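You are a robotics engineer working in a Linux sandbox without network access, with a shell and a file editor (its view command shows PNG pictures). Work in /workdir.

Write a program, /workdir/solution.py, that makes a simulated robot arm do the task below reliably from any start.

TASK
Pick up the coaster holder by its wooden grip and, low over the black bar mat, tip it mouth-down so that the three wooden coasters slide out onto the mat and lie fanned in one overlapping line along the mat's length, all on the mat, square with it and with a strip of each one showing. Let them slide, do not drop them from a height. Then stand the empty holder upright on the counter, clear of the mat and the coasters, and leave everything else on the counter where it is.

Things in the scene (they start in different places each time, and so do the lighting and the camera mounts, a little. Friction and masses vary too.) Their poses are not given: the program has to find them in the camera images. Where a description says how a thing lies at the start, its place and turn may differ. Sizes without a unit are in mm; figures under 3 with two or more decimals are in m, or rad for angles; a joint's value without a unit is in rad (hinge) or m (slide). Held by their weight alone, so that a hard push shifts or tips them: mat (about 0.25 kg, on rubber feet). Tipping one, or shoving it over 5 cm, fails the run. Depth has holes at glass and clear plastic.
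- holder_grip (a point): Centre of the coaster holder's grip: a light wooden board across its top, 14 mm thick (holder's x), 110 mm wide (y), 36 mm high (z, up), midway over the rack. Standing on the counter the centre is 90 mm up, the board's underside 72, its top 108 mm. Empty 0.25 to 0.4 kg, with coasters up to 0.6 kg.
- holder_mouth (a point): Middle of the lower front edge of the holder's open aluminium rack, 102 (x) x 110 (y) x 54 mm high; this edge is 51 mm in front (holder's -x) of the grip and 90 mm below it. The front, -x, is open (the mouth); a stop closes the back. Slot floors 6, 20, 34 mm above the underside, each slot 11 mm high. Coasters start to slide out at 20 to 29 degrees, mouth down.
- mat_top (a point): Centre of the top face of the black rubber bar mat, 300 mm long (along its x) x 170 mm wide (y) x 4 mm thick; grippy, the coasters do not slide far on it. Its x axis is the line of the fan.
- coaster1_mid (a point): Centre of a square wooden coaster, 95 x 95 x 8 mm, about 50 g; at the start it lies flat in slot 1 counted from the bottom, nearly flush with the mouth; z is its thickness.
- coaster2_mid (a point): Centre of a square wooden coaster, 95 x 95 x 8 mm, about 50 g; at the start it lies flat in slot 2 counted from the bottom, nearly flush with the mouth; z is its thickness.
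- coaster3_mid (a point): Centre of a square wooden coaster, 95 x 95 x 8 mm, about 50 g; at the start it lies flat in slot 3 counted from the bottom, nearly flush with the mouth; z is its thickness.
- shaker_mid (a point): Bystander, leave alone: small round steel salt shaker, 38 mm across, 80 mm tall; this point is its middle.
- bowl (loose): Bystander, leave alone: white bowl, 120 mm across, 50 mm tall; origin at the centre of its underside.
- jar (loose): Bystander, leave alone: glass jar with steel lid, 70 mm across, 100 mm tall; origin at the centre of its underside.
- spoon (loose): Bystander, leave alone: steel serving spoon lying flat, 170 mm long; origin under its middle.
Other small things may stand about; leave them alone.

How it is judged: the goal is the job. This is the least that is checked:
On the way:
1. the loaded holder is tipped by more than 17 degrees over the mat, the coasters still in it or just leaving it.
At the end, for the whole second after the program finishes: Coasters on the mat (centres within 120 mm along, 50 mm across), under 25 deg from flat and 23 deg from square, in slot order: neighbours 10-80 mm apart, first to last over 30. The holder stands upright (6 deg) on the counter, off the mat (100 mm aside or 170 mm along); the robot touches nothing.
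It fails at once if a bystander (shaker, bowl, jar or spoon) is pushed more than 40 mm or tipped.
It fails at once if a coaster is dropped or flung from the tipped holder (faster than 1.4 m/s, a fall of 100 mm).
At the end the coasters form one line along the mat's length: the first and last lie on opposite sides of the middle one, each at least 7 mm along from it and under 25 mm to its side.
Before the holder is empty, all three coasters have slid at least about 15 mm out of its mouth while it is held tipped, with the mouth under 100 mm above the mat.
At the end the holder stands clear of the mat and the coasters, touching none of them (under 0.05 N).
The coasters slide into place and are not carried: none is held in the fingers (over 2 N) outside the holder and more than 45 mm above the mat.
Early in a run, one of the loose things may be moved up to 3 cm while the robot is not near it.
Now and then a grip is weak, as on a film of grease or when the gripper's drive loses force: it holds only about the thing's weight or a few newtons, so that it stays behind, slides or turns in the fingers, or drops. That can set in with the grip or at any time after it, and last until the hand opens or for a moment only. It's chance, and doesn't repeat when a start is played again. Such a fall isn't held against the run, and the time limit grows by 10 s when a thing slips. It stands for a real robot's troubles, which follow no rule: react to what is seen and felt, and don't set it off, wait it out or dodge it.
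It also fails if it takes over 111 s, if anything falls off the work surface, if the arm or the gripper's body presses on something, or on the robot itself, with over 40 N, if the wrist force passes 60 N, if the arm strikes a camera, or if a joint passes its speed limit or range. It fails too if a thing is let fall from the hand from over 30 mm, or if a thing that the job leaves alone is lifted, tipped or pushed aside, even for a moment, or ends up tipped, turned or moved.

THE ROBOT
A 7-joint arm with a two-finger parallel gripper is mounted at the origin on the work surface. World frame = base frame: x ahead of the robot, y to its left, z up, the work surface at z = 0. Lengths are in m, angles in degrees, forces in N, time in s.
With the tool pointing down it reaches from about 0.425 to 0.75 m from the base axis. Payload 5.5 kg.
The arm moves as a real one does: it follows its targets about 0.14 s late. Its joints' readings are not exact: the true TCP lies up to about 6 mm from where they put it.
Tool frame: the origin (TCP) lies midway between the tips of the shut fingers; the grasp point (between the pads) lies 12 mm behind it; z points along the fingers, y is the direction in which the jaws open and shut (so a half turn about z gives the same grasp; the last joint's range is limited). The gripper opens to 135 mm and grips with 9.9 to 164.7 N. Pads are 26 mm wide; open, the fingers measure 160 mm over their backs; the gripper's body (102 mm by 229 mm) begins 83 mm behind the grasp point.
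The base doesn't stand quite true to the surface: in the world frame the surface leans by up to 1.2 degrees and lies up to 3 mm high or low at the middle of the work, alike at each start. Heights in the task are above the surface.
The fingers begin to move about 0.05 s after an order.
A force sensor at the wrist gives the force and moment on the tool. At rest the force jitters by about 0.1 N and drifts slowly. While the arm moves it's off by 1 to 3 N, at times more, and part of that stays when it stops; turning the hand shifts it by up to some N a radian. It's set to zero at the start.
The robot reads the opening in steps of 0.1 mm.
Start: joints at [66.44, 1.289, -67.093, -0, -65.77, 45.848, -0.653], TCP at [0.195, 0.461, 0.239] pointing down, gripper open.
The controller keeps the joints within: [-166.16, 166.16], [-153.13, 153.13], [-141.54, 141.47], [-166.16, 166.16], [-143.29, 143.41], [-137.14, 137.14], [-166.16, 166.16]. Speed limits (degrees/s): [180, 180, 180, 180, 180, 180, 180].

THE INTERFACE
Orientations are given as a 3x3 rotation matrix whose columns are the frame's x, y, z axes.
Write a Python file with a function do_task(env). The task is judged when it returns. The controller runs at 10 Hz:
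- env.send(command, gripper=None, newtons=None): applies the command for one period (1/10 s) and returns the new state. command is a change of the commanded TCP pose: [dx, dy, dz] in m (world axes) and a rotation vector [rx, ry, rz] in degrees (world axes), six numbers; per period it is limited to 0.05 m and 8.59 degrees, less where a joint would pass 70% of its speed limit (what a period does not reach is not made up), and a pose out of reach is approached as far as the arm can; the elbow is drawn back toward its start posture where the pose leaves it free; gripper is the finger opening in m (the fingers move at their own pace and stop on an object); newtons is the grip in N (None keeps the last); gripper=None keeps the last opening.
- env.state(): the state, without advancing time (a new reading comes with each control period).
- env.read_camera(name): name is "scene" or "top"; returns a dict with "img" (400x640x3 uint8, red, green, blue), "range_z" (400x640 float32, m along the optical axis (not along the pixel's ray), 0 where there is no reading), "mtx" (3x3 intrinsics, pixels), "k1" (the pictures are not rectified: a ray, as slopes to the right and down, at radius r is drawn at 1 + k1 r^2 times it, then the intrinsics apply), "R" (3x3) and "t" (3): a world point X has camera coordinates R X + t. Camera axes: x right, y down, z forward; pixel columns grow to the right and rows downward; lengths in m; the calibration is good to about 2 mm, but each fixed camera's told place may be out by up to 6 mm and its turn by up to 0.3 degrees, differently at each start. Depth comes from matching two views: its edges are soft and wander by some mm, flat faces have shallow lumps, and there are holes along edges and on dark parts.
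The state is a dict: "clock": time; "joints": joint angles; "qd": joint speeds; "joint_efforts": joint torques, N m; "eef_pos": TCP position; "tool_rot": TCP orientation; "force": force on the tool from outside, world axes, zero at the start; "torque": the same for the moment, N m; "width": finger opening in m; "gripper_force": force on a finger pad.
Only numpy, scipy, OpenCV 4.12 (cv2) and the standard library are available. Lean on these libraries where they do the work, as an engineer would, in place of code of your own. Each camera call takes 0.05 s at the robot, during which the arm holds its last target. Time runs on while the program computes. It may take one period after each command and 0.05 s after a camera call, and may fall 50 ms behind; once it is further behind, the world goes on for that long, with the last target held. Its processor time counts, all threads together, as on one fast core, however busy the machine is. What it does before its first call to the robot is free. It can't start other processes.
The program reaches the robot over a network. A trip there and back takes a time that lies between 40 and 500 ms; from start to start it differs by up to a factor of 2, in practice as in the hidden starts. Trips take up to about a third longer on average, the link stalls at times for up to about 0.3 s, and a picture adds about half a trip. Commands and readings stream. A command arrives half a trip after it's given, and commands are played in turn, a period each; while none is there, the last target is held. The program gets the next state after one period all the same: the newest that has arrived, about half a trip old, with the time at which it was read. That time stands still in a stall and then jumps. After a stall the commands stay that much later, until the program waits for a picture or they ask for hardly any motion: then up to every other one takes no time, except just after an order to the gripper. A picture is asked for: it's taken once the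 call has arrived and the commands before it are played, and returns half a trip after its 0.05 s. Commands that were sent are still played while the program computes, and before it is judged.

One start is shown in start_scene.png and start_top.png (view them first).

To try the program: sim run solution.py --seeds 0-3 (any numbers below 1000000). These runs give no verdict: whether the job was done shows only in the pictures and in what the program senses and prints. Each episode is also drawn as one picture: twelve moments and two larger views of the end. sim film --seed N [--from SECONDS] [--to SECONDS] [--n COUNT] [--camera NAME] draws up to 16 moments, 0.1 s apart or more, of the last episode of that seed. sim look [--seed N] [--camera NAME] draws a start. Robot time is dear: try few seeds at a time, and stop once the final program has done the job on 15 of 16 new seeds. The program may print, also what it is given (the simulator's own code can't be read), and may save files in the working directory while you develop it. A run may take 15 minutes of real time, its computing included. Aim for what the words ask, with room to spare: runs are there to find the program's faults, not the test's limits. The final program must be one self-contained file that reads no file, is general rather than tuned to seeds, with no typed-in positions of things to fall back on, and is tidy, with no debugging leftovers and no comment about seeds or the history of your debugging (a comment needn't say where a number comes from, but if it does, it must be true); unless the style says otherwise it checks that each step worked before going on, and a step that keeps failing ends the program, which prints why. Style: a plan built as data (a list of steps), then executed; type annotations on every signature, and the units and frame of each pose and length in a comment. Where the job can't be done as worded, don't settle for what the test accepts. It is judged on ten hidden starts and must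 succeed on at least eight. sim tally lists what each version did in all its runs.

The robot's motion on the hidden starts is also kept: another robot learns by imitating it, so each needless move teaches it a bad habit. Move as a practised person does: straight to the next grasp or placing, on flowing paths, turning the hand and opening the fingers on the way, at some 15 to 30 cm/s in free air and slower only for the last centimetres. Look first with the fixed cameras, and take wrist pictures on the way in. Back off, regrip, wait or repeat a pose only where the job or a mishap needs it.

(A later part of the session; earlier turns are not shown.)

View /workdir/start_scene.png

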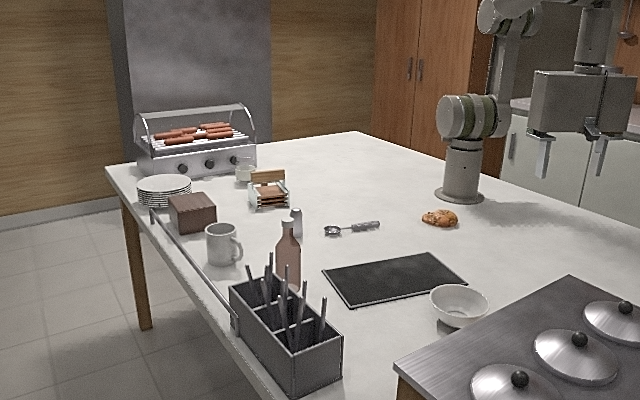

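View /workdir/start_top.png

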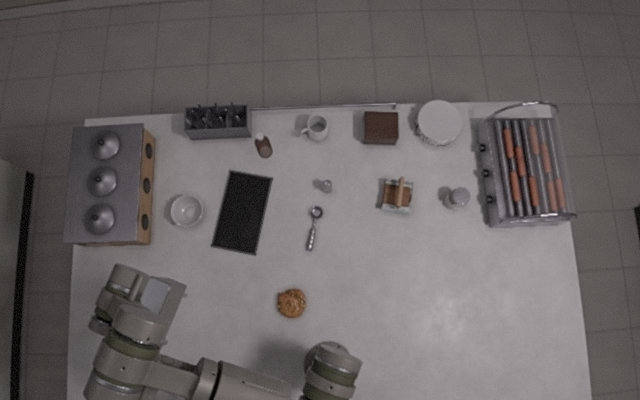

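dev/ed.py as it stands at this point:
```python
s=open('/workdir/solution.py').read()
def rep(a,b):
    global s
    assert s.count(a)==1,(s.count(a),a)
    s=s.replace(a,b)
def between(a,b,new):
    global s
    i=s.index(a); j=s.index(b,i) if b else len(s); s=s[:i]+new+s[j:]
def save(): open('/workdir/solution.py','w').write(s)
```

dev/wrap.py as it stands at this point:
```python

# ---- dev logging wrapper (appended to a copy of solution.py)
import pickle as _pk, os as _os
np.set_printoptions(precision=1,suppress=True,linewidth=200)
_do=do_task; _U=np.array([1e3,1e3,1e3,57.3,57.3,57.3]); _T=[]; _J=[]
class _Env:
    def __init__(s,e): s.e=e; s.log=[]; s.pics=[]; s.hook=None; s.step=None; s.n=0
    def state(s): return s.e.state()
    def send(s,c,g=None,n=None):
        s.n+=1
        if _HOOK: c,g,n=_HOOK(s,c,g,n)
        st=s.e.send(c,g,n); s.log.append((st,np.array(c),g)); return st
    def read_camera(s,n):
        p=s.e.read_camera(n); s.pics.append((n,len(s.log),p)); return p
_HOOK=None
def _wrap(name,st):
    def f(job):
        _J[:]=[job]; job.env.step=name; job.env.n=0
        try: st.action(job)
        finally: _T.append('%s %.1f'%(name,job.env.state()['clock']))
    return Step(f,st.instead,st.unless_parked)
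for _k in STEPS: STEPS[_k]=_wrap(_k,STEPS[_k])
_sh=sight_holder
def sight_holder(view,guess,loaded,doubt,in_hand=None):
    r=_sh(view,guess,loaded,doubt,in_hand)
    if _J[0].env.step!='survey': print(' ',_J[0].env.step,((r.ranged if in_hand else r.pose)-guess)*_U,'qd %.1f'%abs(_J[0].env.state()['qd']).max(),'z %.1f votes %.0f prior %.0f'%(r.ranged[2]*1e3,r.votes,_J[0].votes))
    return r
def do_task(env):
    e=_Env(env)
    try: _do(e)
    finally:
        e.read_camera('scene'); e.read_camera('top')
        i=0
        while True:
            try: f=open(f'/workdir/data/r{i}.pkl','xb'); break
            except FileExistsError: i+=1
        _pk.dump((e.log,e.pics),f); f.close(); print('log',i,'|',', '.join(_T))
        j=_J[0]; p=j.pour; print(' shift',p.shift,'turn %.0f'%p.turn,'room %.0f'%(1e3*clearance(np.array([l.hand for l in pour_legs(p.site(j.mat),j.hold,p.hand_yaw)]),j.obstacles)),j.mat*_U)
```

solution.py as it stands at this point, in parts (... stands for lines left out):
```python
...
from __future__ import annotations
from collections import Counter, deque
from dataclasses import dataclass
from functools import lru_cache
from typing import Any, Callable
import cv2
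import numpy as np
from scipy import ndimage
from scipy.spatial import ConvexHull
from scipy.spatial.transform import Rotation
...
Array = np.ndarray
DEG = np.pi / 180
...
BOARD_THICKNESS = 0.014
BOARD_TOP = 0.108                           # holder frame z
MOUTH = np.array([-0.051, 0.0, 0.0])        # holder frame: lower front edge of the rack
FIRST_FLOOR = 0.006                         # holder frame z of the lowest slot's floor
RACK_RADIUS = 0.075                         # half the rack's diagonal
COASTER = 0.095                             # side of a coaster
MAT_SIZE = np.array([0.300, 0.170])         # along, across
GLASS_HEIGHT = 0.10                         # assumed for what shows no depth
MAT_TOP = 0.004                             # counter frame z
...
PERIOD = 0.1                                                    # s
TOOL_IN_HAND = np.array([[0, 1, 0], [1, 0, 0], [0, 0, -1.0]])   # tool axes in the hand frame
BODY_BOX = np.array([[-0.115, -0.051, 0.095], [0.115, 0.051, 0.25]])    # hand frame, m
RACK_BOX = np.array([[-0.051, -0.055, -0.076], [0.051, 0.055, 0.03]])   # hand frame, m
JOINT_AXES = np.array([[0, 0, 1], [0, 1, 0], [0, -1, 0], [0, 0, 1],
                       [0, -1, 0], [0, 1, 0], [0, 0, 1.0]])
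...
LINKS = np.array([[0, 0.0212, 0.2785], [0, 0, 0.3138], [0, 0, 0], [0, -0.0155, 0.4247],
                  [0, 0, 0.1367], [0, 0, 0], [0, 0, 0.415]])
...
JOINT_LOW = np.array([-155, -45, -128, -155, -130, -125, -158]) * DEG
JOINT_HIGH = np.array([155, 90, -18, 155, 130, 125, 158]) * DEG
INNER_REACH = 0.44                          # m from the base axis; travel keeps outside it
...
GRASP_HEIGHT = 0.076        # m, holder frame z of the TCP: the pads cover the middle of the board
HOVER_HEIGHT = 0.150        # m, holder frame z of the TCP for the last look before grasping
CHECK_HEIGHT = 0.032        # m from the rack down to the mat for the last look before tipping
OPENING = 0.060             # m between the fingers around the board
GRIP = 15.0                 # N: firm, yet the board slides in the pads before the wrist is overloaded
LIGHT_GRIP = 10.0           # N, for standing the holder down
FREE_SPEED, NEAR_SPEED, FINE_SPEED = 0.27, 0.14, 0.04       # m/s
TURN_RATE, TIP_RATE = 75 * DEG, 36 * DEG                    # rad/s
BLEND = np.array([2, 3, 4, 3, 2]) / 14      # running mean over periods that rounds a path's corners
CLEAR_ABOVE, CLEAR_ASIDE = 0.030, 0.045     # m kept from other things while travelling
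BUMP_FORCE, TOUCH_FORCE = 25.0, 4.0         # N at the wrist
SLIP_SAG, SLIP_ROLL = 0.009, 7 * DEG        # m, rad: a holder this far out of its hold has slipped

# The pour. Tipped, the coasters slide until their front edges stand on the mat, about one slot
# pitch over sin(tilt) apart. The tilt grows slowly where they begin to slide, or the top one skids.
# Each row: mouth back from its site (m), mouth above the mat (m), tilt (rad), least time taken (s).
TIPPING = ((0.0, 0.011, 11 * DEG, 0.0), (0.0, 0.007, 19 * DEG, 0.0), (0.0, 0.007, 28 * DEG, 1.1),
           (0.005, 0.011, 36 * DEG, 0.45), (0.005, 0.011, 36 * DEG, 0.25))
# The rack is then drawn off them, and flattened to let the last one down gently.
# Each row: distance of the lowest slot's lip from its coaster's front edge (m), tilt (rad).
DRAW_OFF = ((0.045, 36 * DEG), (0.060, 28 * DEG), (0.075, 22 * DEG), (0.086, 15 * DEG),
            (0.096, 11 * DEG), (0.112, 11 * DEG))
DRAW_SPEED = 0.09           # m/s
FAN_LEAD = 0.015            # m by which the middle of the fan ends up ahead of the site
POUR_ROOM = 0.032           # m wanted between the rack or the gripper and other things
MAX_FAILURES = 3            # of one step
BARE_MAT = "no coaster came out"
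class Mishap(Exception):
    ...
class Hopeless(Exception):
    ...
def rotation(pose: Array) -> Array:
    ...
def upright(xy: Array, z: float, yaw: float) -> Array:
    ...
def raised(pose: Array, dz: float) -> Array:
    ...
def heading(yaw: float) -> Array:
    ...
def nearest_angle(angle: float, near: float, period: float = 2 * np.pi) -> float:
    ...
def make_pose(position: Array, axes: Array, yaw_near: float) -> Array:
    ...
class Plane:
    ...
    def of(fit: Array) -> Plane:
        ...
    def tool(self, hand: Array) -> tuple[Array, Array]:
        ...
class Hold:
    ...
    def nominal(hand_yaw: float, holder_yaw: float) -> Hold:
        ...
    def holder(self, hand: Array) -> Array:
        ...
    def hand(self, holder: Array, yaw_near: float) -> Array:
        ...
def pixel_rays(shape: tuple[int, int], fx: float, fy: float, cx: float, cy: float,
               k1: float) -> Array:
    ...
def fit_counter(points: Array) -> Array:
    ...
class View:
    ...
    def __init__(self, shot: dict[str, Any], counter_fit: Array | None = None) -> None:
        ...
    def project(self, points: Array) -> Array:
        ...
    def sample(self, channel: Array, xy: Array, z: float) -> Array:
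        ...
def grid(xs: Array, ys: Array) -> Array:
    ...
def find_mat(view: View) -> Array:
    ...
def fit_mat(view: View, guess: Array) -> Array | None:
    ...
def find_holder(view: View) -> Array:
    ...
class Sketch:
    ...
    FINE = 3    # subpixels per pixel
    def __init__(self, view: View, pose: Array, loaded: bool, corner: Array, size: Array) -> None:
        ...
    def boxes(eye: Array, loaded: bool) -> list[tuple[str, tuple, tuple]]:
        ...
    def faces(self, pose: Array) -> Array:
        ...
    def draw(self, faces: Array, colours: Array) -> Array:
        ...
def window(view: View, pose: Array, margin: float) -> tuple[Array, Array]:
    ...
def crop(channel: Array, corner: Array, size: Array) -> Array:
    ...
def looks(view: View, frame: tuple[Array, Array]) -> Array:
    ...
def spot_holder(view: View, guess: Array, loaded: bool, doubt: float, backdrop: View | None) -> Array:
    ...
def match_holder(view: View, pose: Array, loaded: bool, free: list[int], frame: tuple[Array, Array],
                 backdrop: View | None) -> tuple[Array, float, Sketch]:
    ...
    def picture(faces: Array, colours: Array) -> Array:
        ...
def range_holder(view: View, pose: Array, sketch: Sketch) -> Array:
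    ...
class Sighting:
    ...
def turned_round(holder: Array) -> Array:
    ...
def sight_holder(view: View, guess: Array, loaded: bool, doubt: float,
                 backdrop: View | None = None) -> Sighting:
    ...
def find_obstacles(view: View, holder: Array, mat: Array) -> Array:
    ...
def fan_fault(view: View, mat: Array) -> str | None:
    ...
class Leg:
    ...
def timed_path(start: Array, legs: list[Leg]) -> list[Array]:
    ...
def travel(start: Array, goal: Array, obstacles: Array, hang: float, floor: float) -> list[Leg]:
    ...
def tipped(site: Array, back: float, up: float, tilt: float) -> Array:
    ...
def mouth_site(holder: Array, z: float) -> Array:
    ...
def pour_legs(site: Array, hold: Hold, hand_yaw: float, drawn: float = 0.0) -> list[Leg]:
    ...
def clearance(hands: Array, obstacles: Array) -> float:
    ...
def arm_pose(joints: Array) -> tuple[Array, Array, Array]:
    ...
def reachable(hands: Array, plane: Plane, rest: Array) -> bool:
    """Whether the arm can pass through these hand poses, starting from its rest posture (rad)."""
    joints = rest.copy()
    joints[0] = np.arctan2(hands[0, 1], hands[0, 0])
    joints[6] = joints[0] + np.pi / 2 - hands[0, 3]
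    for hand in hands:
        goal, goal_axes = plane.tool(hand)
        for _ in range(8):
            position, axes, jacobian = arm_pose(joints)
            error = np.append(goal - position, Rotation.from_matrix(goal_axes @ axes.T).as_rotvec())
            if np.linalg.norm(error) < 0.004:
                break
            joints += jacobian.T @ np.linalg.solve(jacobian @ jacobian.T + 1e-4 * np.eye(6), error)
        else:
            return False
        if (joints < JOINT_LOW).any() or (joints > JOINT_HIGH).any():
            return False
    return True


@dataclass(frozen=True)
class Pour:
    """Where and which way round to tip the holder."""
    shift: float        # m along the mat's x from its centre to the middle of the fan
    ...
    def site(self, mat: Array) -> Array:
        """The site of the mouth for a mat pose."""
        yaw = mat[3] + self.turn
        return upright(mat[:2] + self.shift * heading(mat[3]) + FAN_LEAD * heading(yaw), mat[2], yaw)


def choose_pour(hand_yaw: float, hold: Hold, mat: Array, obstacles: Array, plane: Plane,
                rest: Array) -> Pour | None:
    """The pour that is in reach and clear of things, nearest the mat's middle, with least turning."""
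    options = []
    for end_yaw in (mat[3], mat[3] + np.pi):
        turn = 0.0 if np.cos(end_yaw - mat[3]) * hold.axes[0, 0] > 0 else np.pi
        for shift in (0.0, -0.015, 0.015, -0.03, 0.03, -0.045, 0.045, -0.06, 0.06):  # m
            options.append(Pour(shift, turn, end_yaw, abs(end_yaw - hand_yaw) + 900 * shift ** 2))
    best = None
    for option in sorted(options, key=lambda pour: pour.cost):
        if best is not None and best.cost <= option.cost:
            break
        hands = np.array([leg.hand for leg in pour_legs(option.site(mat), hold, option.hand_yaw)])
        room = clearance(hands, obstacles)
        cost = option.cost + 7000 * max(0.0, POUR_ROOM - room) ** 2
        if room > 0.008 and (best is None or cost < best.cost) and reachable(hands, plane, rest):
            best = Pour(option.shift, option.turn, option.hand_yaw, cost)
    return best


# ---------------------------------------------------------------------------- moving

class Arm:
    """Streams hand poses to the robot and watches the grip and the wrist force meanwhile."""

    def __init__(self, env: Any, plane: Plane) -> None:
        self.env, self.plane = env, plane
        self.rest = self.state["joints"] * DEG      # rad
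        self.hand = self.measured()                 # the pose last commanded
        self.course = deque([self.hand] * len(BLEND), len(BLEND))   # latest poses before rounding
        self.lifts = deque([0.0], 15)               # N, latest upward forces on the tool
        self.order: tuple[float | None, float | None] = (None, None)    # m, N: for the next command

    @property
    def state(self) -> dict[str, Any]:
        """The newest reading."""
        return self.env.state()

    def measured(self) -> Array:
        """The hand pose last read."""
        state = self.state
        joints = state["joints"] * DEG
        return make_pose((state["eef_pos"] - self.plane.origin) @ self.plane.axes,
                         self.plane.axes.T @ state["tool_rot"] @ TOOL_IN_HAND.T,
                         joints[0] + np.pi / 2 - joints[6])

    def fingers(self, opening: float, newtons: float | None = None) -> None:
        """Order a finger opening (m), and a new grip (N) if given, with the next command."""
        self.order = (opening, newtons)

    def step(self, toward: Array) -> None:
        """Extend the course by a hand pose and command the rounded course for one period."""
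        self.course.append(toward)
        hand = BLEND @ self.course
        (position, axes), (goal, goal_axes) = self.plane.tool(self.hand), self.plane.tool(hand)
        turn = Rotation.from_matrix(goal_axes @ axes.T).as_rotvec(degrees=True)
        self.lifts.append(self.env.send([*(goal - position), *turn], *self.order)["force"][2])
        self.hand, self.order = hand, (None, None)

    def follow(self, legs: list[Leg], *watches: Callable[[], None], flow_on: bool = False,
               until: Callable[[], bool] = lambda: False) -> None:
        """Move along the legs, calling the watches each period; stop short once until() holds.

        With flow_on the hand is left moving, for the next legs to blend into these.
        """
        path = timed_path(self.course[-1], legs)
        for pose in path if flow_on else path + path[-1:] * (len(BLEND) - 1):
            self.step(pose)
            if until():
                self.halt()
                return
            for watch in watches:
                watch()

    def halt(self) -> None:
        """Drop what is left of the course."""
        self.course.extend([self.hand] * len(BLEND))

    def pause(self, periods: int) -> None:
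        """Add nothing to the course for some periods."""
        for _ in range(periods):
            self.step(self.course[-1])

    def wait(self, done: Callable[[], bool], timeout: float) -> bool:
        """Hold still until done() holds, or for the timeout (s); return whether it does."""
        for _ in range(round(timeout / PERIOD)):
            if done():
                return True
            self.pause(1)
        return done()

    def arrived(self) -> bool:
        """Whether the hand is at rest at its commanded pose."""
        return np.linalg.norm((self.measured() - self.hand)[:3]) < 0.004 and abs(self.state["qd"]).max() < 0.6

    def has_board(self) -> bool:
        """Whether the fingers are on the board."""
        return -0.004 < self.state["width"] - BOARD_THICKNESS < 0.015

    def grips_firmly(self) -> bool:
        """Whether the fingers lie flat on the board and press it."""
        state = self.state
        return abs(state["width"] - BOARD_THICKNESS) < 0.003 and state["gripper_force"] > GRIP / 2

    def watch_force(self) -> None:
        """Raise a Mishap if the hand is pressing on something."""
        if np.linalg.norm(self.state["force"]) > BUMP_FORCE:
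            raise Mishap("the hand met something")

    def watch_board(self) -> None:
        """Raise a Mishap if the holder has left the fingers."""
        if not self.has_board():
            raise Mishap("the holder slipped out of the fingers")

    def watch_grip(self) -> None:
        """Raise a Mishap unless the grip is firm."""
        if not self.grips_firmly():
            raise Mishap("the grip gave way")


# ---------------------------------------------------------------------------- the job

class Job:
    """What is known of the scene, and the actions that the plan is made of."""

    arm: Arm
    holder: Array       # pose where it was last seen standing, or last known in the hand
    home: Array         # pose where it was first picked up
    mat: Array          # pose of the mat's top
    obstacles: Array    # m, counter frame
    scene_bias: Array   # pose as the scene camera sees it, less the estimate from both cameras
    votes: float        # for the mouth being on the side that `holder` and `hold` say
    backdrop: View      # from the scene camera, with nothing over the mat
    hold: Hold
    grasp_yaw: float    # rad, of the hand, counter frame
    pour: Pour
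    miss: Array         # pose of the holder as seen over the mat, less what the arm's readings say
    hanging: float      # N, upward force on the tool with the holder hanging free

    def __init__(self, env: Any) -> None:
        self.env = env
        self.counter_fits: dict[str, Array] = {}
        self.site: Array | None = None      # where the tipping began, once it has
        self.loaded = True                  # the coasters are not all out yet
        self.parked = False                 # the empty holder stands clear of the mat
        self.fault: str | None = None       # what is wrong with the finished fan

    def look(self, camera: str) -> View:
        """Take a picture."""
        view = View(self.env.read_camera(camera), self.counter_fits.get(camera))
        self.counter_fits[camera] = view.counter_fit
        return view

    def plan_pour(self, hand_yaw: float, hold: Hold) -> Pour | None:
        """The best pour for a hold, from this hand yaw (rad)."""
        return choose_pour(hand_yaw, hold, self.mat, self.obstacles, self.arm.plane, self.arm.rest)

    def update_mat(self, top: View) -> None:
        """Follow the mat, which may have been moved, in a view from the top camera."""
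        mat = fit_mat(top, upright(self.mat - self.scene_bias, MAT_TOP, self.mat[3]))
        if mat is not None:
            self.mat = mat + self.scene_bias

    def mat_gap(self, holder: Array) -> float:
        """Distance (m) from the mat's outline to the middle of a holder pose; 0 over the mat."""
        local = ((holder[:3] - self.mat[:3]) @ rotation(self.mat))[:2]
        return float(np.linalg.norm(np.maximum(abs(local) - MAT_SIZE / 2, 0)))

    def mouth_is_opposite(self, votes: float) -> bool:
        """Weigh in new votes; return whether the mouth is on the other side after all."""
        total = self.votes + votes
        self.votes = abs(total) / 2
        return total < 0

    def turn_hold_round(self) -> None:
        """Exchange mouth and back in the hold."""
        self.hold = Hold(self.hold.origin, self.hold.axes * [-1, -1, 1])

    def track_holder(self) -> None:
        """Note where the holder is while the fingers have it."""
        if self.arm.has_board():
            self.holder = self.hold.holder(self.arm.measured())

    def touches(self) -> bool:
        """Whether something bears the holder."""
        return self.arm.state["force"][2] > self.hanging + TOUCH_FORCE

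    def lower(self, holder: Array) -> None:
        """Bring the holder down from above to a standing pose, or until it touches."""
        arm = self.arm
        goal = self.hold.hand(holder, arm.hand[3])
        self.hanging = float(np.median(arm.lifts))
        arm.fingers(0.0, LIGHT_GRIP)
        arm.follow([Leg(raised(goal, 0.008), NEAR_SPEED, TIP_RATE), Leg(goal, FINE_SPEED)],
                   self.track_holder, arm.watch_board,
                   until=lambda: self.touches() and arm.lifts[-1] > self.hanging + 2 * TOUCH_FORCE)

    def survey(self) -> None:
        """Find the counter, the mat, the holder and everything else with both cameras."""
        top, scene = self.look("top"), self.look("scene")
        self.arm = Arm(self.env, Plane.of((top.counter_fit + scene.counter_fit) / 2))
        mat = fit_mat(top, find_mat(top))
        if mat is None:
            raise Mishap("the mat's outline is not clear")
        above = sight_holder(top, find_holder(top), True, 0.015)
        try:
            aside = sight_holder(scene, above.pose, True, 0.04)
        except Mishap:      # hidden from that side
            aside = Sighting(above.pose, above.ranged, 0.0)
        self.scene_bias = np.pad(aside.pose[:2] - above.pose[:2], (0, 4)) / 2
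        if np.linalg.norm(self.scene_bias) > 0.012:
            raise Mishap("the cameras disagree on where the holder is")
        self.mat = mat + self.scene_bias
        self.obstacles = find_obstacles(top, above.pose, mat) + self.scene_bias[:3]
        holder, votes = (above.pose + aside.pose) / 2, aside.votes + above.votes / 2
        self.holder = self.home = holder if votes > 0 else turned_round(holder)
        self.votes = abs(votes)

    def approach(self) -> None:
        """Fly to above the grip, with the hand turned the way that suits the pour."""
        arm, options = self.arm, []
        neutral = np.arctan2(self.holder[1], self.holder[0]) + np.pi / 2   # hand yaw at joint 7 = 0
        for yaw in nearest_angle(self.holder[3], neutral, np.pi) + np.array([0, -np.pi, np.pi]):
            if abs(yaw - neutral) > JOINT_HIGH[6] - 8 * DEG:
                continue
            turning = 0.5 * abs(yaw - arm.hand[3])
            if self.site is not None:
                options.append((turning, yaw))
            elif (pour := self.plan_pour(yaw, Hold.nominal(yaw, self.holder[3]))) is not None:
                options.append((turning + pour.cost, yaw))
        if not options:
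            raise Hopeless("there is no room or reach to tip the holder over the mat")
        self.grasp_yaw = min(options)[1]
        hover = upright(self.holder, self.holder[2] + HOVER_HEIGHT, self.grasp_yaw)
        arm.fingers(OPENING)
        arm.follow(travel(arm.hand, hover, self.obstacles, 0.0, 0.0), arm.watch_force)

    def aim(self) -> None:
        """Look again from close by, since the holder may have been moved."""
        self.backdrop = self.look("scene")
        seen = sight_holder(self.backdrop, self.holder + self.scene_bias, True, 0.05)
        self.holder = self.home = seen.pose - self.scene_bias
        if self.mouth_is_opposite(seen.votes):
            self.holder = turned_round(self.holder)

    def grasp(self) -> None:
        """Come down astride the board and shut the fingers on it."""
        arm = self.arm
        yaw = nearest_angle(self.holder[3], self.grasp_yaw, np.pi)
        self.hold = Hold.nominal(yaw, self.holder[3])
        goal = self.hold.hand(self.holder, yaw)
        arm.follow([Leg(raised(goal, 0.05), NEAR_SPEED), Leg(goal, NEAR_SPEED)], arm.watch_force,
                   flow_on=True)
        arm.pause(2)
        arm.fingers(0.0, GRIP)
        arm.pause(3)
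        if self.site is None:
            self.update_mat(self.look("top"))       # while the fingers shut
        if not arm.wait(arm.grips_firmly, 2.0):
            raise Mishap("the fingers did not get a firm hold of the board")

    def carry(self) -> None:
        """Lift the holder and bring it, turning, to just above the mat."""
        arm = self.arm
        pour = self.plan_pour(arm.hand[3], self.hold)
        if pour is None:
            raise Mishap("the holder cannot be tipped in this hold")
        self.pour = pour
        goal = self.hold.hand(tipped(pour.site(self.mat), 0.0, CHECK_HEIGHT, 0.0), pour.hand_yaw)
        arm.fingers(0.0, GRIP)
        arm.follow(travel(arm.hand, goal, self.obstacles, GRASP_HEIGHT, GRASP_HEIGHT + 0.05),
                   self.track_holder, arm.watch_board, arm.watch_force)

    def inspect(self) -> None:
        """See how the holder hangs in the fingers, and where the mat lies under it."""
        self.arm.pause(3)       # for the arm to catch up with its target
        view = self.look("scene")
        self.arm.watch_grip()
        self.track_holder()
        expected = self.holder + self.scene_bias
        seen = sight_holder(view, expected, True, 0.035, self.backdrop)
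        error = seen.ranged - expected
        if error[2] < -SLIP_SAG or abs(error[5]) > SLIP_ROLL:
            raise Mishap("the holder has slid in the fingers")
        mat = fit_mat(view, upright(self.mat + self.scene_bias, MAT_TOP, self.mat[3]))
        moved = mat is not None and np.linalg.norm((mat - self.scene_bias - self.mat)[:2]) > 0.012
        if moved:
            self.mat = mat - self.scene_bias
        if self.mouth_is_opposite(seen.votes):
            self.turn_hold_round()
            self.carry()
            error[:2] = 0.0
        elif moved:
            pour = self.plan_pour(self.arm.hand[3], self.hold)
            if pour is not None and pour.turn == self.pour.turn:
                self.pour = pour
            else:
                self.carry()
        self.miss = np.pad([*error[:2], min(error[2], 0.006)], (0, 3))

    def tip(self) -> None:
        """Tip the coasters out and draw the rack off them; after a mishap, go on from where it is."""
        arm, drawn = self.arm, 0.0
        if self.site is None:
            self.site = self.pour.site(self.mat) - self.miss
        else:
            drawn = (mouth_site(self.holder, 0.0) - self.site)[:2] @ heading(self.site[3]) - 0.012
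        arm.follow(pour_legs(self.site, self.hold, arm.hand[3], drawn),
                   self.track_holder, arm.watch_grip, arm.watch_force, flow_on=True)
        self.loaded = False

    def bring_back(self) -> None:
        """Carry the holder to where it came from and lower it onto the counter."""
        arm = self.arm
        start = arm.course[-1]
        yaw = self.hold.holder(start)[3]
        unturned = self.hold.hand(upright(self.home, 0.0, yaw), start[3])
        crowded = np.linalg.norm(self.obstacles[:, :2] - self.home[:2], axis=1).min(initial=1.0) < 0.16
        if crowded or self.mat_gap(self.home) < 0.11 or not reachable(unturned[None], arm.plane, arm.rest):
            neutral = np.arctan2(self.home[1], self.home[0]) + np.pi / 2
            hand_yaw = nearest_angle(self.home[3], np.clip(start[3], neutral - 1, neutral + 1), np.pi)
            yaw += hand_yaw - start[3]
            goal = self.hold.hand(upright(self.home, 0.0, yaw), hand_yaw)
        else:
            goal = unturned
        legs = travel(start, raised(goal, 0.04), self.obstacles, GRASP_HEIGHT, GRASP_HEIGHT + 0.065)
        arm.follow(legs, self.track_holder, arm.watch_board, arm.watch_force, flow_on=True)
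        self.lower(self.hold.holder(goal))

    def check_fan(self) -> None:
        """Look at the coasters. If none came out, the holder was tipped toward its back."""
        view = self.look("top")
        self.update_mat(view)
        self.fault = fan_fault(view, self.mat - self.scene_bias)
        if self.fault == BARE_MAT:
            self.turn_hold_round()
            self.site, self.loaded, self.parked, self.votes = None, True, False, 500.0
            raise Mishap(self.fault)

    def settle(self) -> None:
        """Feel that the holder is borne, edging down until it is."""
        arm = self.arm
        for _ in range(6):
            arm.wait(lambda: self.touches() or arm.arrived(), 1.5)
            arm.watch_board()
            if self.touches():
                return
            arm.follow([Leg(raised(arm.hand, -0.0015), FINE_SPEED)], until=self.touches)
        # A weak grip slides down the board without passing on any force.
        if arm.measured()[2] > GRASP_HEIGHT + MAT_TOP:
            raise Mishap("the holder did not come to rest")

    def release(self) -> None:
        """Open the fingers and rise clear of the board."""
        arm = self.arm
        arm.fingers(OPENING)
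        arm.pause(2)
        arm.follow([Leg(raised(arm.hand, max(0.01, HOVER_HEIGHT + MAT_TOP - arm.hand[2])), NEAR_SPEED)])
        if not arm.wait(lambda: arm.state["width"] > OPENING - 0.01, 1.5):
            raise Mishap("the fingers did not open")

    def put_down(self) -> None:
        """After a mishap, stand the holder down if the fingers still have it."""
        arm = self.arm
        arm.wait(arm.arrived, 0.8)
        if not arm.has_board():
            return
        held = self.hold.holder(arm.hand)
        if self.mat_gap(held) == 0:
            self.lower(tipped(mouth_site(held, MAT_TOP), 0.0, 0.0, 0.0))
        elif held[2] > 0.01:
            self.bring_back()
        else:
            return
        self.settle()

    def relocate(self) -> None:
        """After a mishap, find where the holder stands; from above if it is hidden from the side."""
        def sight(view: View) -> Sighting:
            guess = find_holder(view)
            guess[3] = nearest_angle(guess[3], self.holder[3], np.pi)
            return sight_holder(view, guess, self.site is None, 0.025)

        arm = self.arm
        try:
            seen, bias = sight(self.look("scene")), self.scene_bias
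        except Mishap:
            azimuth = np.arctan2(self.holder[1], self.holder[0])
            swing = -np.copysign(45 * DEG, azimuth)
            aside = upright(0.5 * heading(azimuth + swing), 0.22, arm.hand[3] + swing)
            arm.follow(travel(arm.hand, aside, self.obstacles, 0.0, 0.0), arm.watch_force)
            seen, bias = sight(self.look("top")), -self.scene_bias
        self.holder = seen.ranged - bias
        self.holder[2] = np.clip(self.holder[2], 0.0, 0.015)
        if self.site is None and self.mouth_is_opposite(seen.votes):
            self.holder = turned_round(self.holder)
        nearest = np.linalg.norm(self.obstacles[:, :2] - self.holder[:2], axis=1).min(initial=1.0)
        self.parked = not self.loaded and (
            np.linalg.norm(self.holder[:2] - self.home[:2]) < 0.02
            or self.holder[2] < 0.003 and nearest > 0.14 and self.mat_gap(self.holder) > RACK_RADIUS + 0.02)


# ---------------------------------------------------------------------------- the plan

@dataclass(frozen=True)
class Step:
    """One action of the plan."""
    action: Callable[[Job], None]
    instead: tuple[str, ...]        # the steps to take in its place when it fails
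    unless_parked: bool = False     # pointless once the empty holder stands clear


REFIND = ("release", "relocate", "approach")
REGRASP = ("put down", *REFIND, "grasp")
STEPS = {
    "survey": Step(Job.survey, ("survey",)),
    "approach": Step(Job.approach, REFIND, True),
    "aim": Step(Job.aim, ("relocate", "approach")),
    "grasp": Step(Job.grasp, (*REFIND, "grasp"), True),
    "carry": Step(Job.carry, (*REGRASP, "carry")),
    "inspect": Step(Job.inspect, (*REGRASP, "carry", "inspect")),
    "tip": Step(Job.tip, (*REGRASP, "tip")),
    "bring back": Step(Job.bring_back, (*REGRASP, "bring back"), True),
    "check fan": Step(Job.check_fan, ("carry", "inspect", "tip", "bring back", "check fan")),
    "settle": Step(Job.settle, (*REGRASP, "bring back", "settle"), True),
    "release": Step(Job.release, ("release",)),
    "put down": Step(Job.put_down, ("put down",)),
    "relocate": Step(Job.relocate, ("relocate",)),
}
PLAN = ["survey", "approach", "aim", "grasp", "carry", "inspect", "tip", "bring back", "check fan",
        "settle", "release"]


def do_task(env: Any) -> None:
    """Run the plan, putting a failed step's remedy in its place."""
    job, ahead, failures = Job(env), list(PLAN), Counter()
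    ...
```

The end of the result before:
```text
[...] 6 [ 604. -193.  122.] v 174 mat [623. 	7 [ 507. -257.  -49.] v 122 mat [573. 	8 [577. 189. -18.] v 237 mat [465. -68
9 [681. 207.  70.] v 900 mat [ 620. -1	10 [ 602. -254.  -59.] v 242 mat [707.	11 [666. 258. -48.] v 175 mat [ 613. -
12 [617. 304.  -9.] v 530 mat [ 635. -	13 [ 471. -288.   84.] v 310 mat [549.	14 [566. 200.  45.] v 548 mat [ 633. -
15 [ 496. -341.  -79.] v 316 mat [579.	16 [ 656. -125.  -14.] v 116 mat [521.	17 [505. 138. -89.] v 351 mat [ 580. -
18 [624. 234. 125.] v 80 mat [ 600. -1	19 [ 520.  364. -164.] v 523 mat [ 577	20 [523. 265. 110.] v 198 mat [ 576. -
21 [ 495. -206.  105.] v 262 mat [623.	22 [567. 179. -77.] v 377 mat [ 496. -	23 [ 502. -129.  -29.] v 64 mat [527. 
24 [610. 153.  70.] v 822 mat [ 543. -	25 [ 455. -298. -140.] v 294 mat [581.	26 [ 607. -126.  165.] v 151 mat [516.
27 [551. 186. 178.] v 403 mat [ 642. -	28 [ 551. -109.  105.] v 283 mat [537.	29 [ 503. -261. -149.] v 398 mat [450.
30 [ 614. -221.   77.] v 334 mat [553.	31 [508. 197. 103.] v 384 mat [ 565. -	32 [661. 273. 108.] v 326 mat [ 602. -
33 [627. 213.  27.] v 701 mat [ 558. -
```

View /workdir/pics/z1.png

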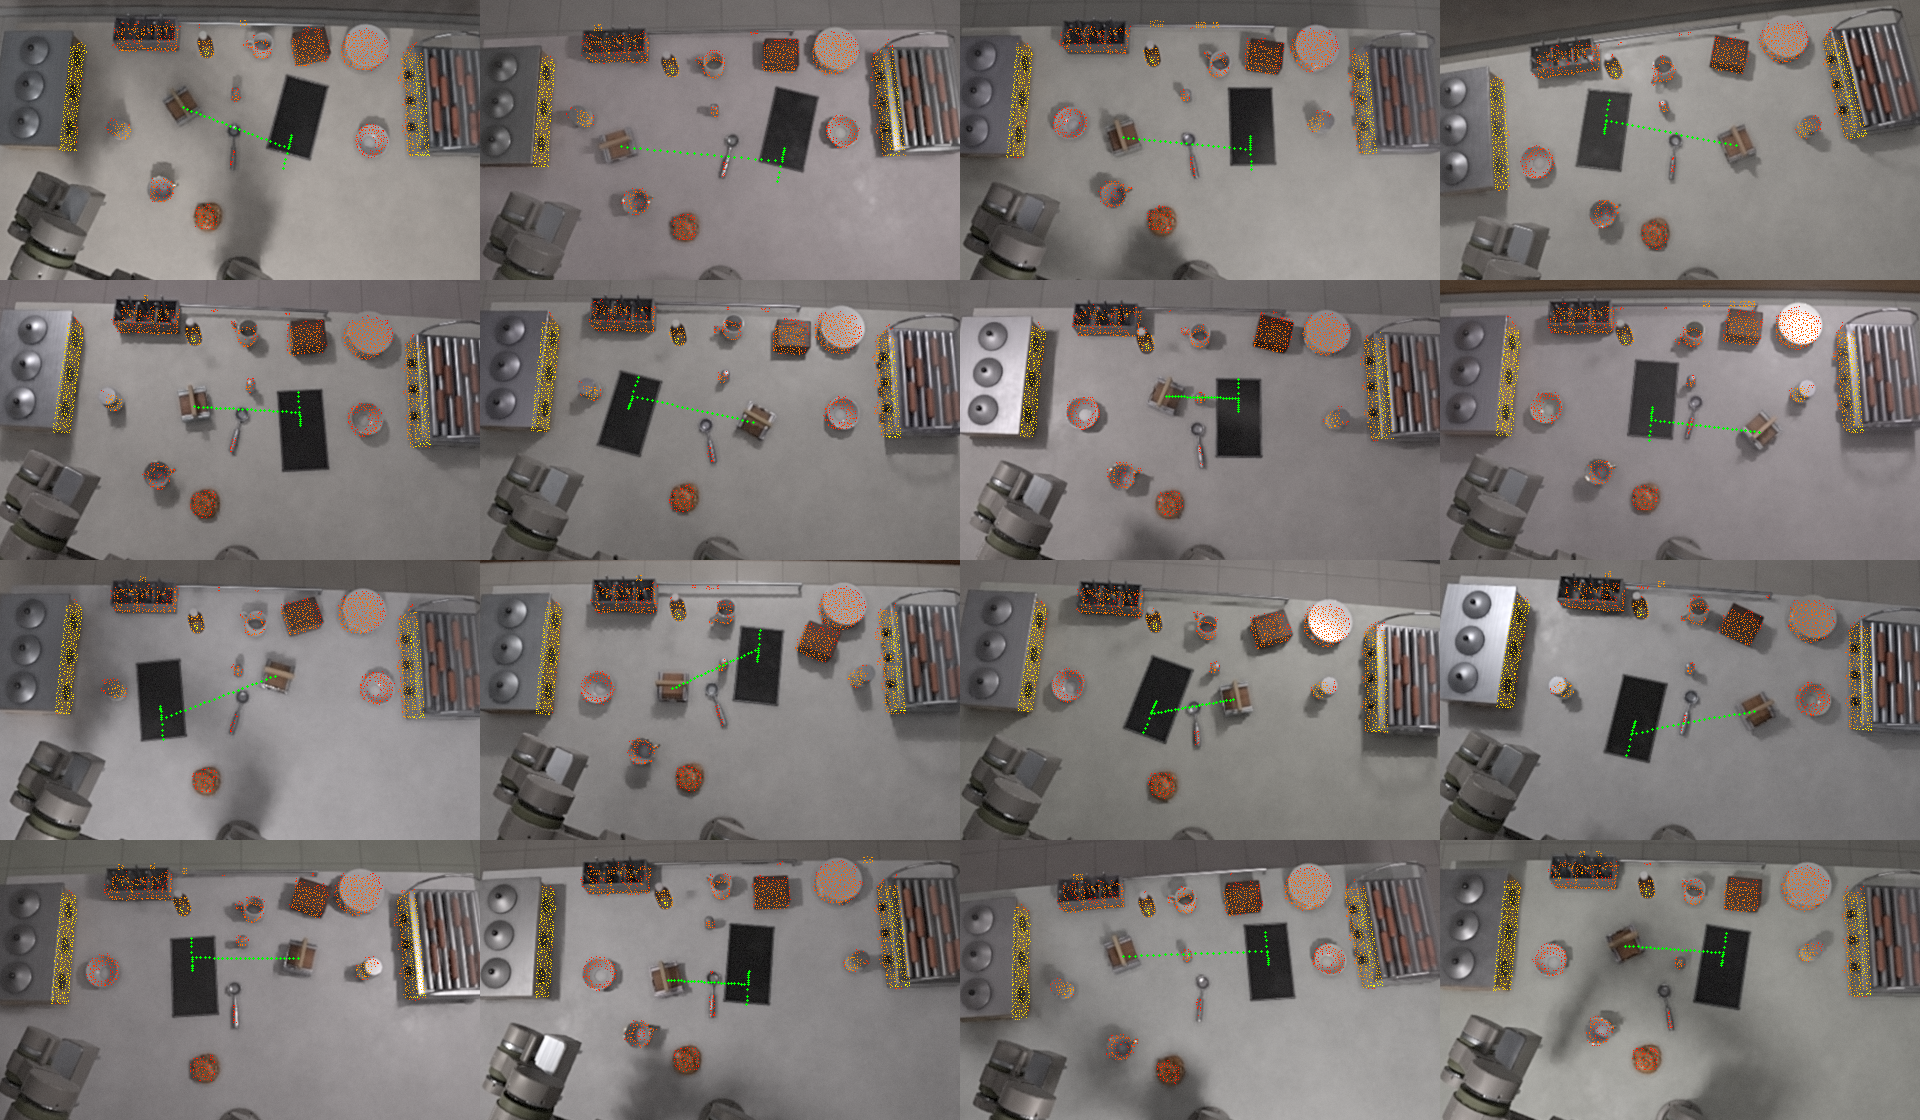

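```bash
cd /workdir/dev; python3 - <<'E'
from ed import *
rep("    shift: float        # m along the mat's x from its centre to the middle of the fan","    shift: float        # m from the mat's centre to the middle of the fan, the way the mouth faces")
rep("mat[:2] + self.shift * heading(mat[3]) + FAN_LEAD * heading(yaw)","mat[:2] + (FAN_LEAD - self.shift) * heading(yaw)")
rep("(0.0, -0.015, 0.015, -0.03, 0.03, -0.045, 0.045, -0.06, 0.06)","(-0.04, -0.03, -0.015, 0.0, 0.015, 0.03, 0.045, 0.06)")
rep("arm.wait(arm.grips_firmly, 2.0)","arm.wait(arm.grips_firmly, 1.5)")
between("        expected = self.holder + self.scene_bias\n","        mat = fit_mat(view, upright(self.mat + self.scene_bias",'''        expected = self.holder + self.scene_bias
        try:
            seen = sight_holder(view, expected, True, 0.035, self.backdrop)
        except Mishap:      # hidden, but the fingers have it: go by the arm's readings
            seen = Sighting(expected, expected, 0.0)
        error = seen.ranged - expected
        # The same sight after a fresh grasp is the camera's error, not another slip.
        self.slid = not self.slid and (error[2] < -SLIP_SAG or abs(error[5]) > SLIP_ROLL)
        if self.slid:
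            raise Mishap("the holder has slid in the fingers")
''')
rep("self.miss = np.pad([*error[:2], min(error[2], 0.006)], (0, 3))","self.miss = np.clip(error, -MAX_MISS, MAX_MISS)")
rep("\n# The pour. Tipped","MAX_MISS = np.array([0.018, 0.018, 0.006, 0, 0, 0])     # m: most that a sighting corrects the arm\n\n# The pour. Tipped")
rep("        self.parked = False ","        self.slid = False                   # it had slid in the fingers when last inspected\n        self.parked = False ")
rep('''        else:
            drawn = (''','''        else:
            self.site[2] = MAT_TOP
            drawn = (''')
between("        yaw = self.hold.holder(start)[3]\n","        legs = travel(start",'''        # The rack is nearly square: any quarter turn fits the place it left, if the gripper does.
        yaws = nearest_angle(self.home[3], start[3], np.pi / 2) + np.arange(-2, 3) * np.pi / 2
        holder_yaw = self.hold.holder(start)[3] - start[3]      # less the hand's
        for yaw in sorted(yaws, key=lambda yaw: abs(yaw - start[3])):
            goal = self.hold.hand(upright(self.home, 0.0, yaw + holder_yaw), yaw)
            as_it_stood = abs(np.cos(yaw - self.home[3])) > 0.5
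            if ((as_it_stood or clearance(goal[None], self.obstacles) > CLEAR_ASIDE)
                    and reachable(goal[None], arm.plane, arm.rest)):
                break
        else:
            raise Hopeless("the holder's place is out of reach")
''')
rep("        holder_yaw = self.hold.holder(start)[3] - start[3]      # less the hand's\n","        half_turn = np.arccos(self.hold.axes[0, 0])     # from the hand's yaw to the holder's\n")
rep("yaw + holder_yaw","yaw + half_turn")
between('        """Feel that the holder is borne',"    def release",'''        """Feel that the holder is borne, edging down until it is or until it must be."""
        arm = self.arm
        for _ in range(6):      # a weak grip slides down the board and passes on little force
            arm.wait(lambda: self.touches() or arm.arrived(), 1.5)
            arm.watch_board()
            if self.touches():
                return
            arm.follow([Leg(raised(arm.hand, -0.0015), FINE_SPEED)], until=self.touches)

''')
rep('''        """After a mishap, find where the holder stands; from above''','''        """Find where the holder stands now; from above''')
rep('''        self.holder[2] = np.clip(self.holder[2], 0.0, 0.015)
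''','''        surface = MAT_TOP if self.mat_gap(self.holder) == 0 else 0.0
        propped = self.holder[2] > surface + 0.005
        self.holder[2] = min(self.holder[2], 0.02) if propped else surface
''')
between("        self.parked = not self.loaded and (","# -------",'''        at_home = np.linalg.norm(self.holder[:2] - self.home[:2]) < 0.02
        in_the_open = not propped and nearest > 0.14 and self.mat_gap(self.holder) > RACK_RADIUS + 0.02
        self.parked = not self.loaded and (at_home or in_the_open)

    def check_holder(self) -> None:
        """See that the holder stands upright and clear."""
        self.relocate()
        if not self.parked:
            raise Mishap("the holder does not stand clear")


''')
rep('Step(Job.release, ("release",)),','Step(Job.release, ("release",), True),\n    "check holder": Step(Job.check_holder, ("relocate", "approach", "grasp", "bring back", "settle",\n                                            "release", "check holder"), True),')
rep('"settle", "release"]','"settle", "release", "check holder"]')
save()
E
cat > t7.py <<'E'
import sys,pickle,time; sys.path.insert(0,'/workdir')
from solution import *
np.set_printoptions(precision=1,suppress=True,linewidth=220);U=np.array([1e3,1e3,1e3,57.3,57.3,57.3]);T=[]
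for i in sys.argv[1:]:
    L,P=pickle.load(open(f'/workdir/data/r{i}.pkl','rb')); P=P[:3]+P[-2:]
    class Env:
        k=0;s=L[0][0]
        def state(s): return s.s
        def read_camera(s,n): s.k+=1; return P[s.k-1][2]
    e=Env();j=Job(e);j.survey();j.aim(); j.loaded=False; j.site=j.mat
    j.relocate(); print(i,(j.holder-j.home)*U,j.parked)
E
python3 t7.py 0 1 2 3 4 5 6 7 8 9 10 11 12 13 14
cat > hook.py <<'E'

def _HOOK(s,c,g,n):
    step,a,b=_FAULT
    if s.step==step and not getattr(s,'done',0):
        if s.n==a: g=0.0175; s.t0=len(s.log)
    if hasattr(s,'t0') and not getattr(s,'done',0) and len(s.log)>=s.t0+b-a:
        s.done=1
        if s.step==step: g=0.0
    return c,g,n
E
cd ..; f(){ (cat solution.py dev/wrap.py dev/hook.py; echo "_FAULT=$2") > dev/fault.py; echo "== $2"; sim run dev/fault.py --seeds $1 | grep -v '^1 run'; }; f 3 "('carry',1,7)"; f 5 "('carry',19,22)"; f 16 "('tip',20,23)"
```

```text
0 [ 4.4 -3.7  0.  -0.9  0.   0. ] True
1 [  1.6   1.3   0.  -60.    0.    0. ] True
2 [ 4.3  3.9  0.  21.4  0.   0. ] True
3 [ 2.2  3.8  0.  -1.6  0.   0. ] True
4 [ 4.3  6.4  0.  59.6 -0.  -0. ] True
5 [ 3.1  4.1  0.  -1.9  0.   0. ] True
6 [ 5.1  7.8  0.  59.6 -0.  -0. ] True
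7 [  4.8   3.2   0.  -34.5   0.    0. ] True
8 [  7.4   5.1   0.  -39.8   0.    0. ] True
9 [ 9.8  4.2  0.  -5.  -0.  -0. ] True
10 [ 3.3 -2.7  0.  -0.7  0.   0. ] True
11 [ 3.4  5.   0.  -2.5  0.   0. ] True
12 [  7.    5.8   0.  -39.3   0.    0. ] True
13 [ 9.4  4.4  0.  -5.1 -0.  -0. ] True
14 [  3.7   2.2   0.  -34.4   0.    0. ] True
== ('carry',1,7)
seed 3: ran (25.8 s, 0.14 s of it while the program computed)
  peaks (forces smoothed over 0.04 s; joint_speed as a share of its limit): {'wrist_N': 16.59, 'joint_speed': 0.32}
  printed:
      aim [-0.  -0.4  0.  -0.3  0.   0. ] qd 2.3 z 0.1 votes 428 prior 526
    'carry' failed: the holder slipped out of the fingers. Recovering.
      relocate [-1.8 -7.2  0.   1.5  0.   0. ] qd 0.8 z -1.2 votes 443 prior 477
      inspect [ 6.9  0.9 -1.2  0.   0.  -0.3] qd 0.2 z 35.6 votes 209 prior 460
      check holder [-5.  -6.7  0.   3.1  0.   0. ] qd 0.9 z 0.5 votes 123 prior 335
    Done: the fan is laid and the holder stands.
    log 15 | survey 1.0, approach 3.2, aim 3.8, grasp 5.5, carry 6.6, put down 7.3, release 8.2, relocate 8.8, approach 9.7, grasp 11.4, carry 13.4, inspect 14.3, tip 18.1, bring back 20.8, check fan 21.5, settle 21.5, release 22.7, check holder 23.2
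     shift 0.0 turn 0 room 31 [ 565.4 -153.2    4.     3.1    0.     0. ]
seed 3 drawn, picture: /workdir/pics/film_51_3.png
== ('carry',19,22)
seed 5: ran (27.37 s, 0.26 s of it while the program computed)
  peaks (forces smoothed over 0.04 s; joint_speed as a share of its limit): {'wrist_N': 19.97, 'joint_speed': 0.34}
  printed:
      aim [ 0.2 -0.3  0.   0.2  0.   0. ] qd 2.8 z -0.0 votes 807 prior 907
    'inspect' failed: the grip gave way. Recovering.
      relocate [ 1.  -3.6  0.   4.9  0.   0. ] qd 0.3 z 0.2 votes 133 prior 857
      inspect [ 6.2 -2.2 -2.1  0.   0.   0.9] qd 1.2 z 34.7 votes 49 prior 495
      check holder [-3.8 -3.9  0.   2.5  0.   0. ] qd 0.6 z 0.6 votes 25 prior 272
    Done: the fan is laid and the holder stands.
    log 16 | survey 1.0, approach 3.5, aim 4.0, grasp 5.6, carry 8.1, inspect 8.9, put down 8.9, release 9.9, relocate 10.5, approach 11.5, grasp 13.0, carry 15.0, inspect 15.8, tip 19.6, bring back 22.9, check fan 23.4, settle 23.4, release 24.6, check holder 25.1
     shift 0.0 turn 0 room 26 [ 551.1 -266.     4.    -7.5    0.     0. ]
seed 5 drawn, picture: /workdir/pics/film_52_5.png
== ('tip',20,23)
seed 16: ran (29.34 s, 0.12 s of it while the program computed)
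  peaks (forces smoothed over 0.04 s; joint_speed as a share of its limit): {'wrist_N': 24.66, 'joint_speed': 0.44}
  printed:
      aim [-0.3 -0.5  0.   0.3  0.   0. ] qd 1.8 z -1.8 votes 325 prior 351
      inspect [ 3.1 -3.4  2.   0.   0.  -1.6] qd 0.8 z 39.6 votes 77 prior 338
    'tip' failed: the grip gave way. Recovering.
      relocate [ -9.6 -16.9   0.   -0.8   0.    0. ] qd 0.3 z 2.0 votes 44 prior 207
      check holder [-3.7 -8.7  0.  -1.4  0.   0. ] qd 0.3 z 0.9 votes 188 prior 207
    Done: the fan is laid and the holder stands.
    log 17 | survey 1.2, approach 3.3, aim 3.9, grasp 5.6, carry 7.9, inspect 8.8, tip 11.3, put down 13.4, release 14.5, relocate 15.1, approach 15.6, grasp 17.2, tip 21.0, bring back 24.2, check fan 24.9, settle 24.9, release 26.1, check holder 26.7
     shift 0.03 turn 0 room 26 [ 573.9 -250.     4.    -5.4    0.     0. ]
seed 16 drawn, picture: /workdir/pics/film_53_16.png
```

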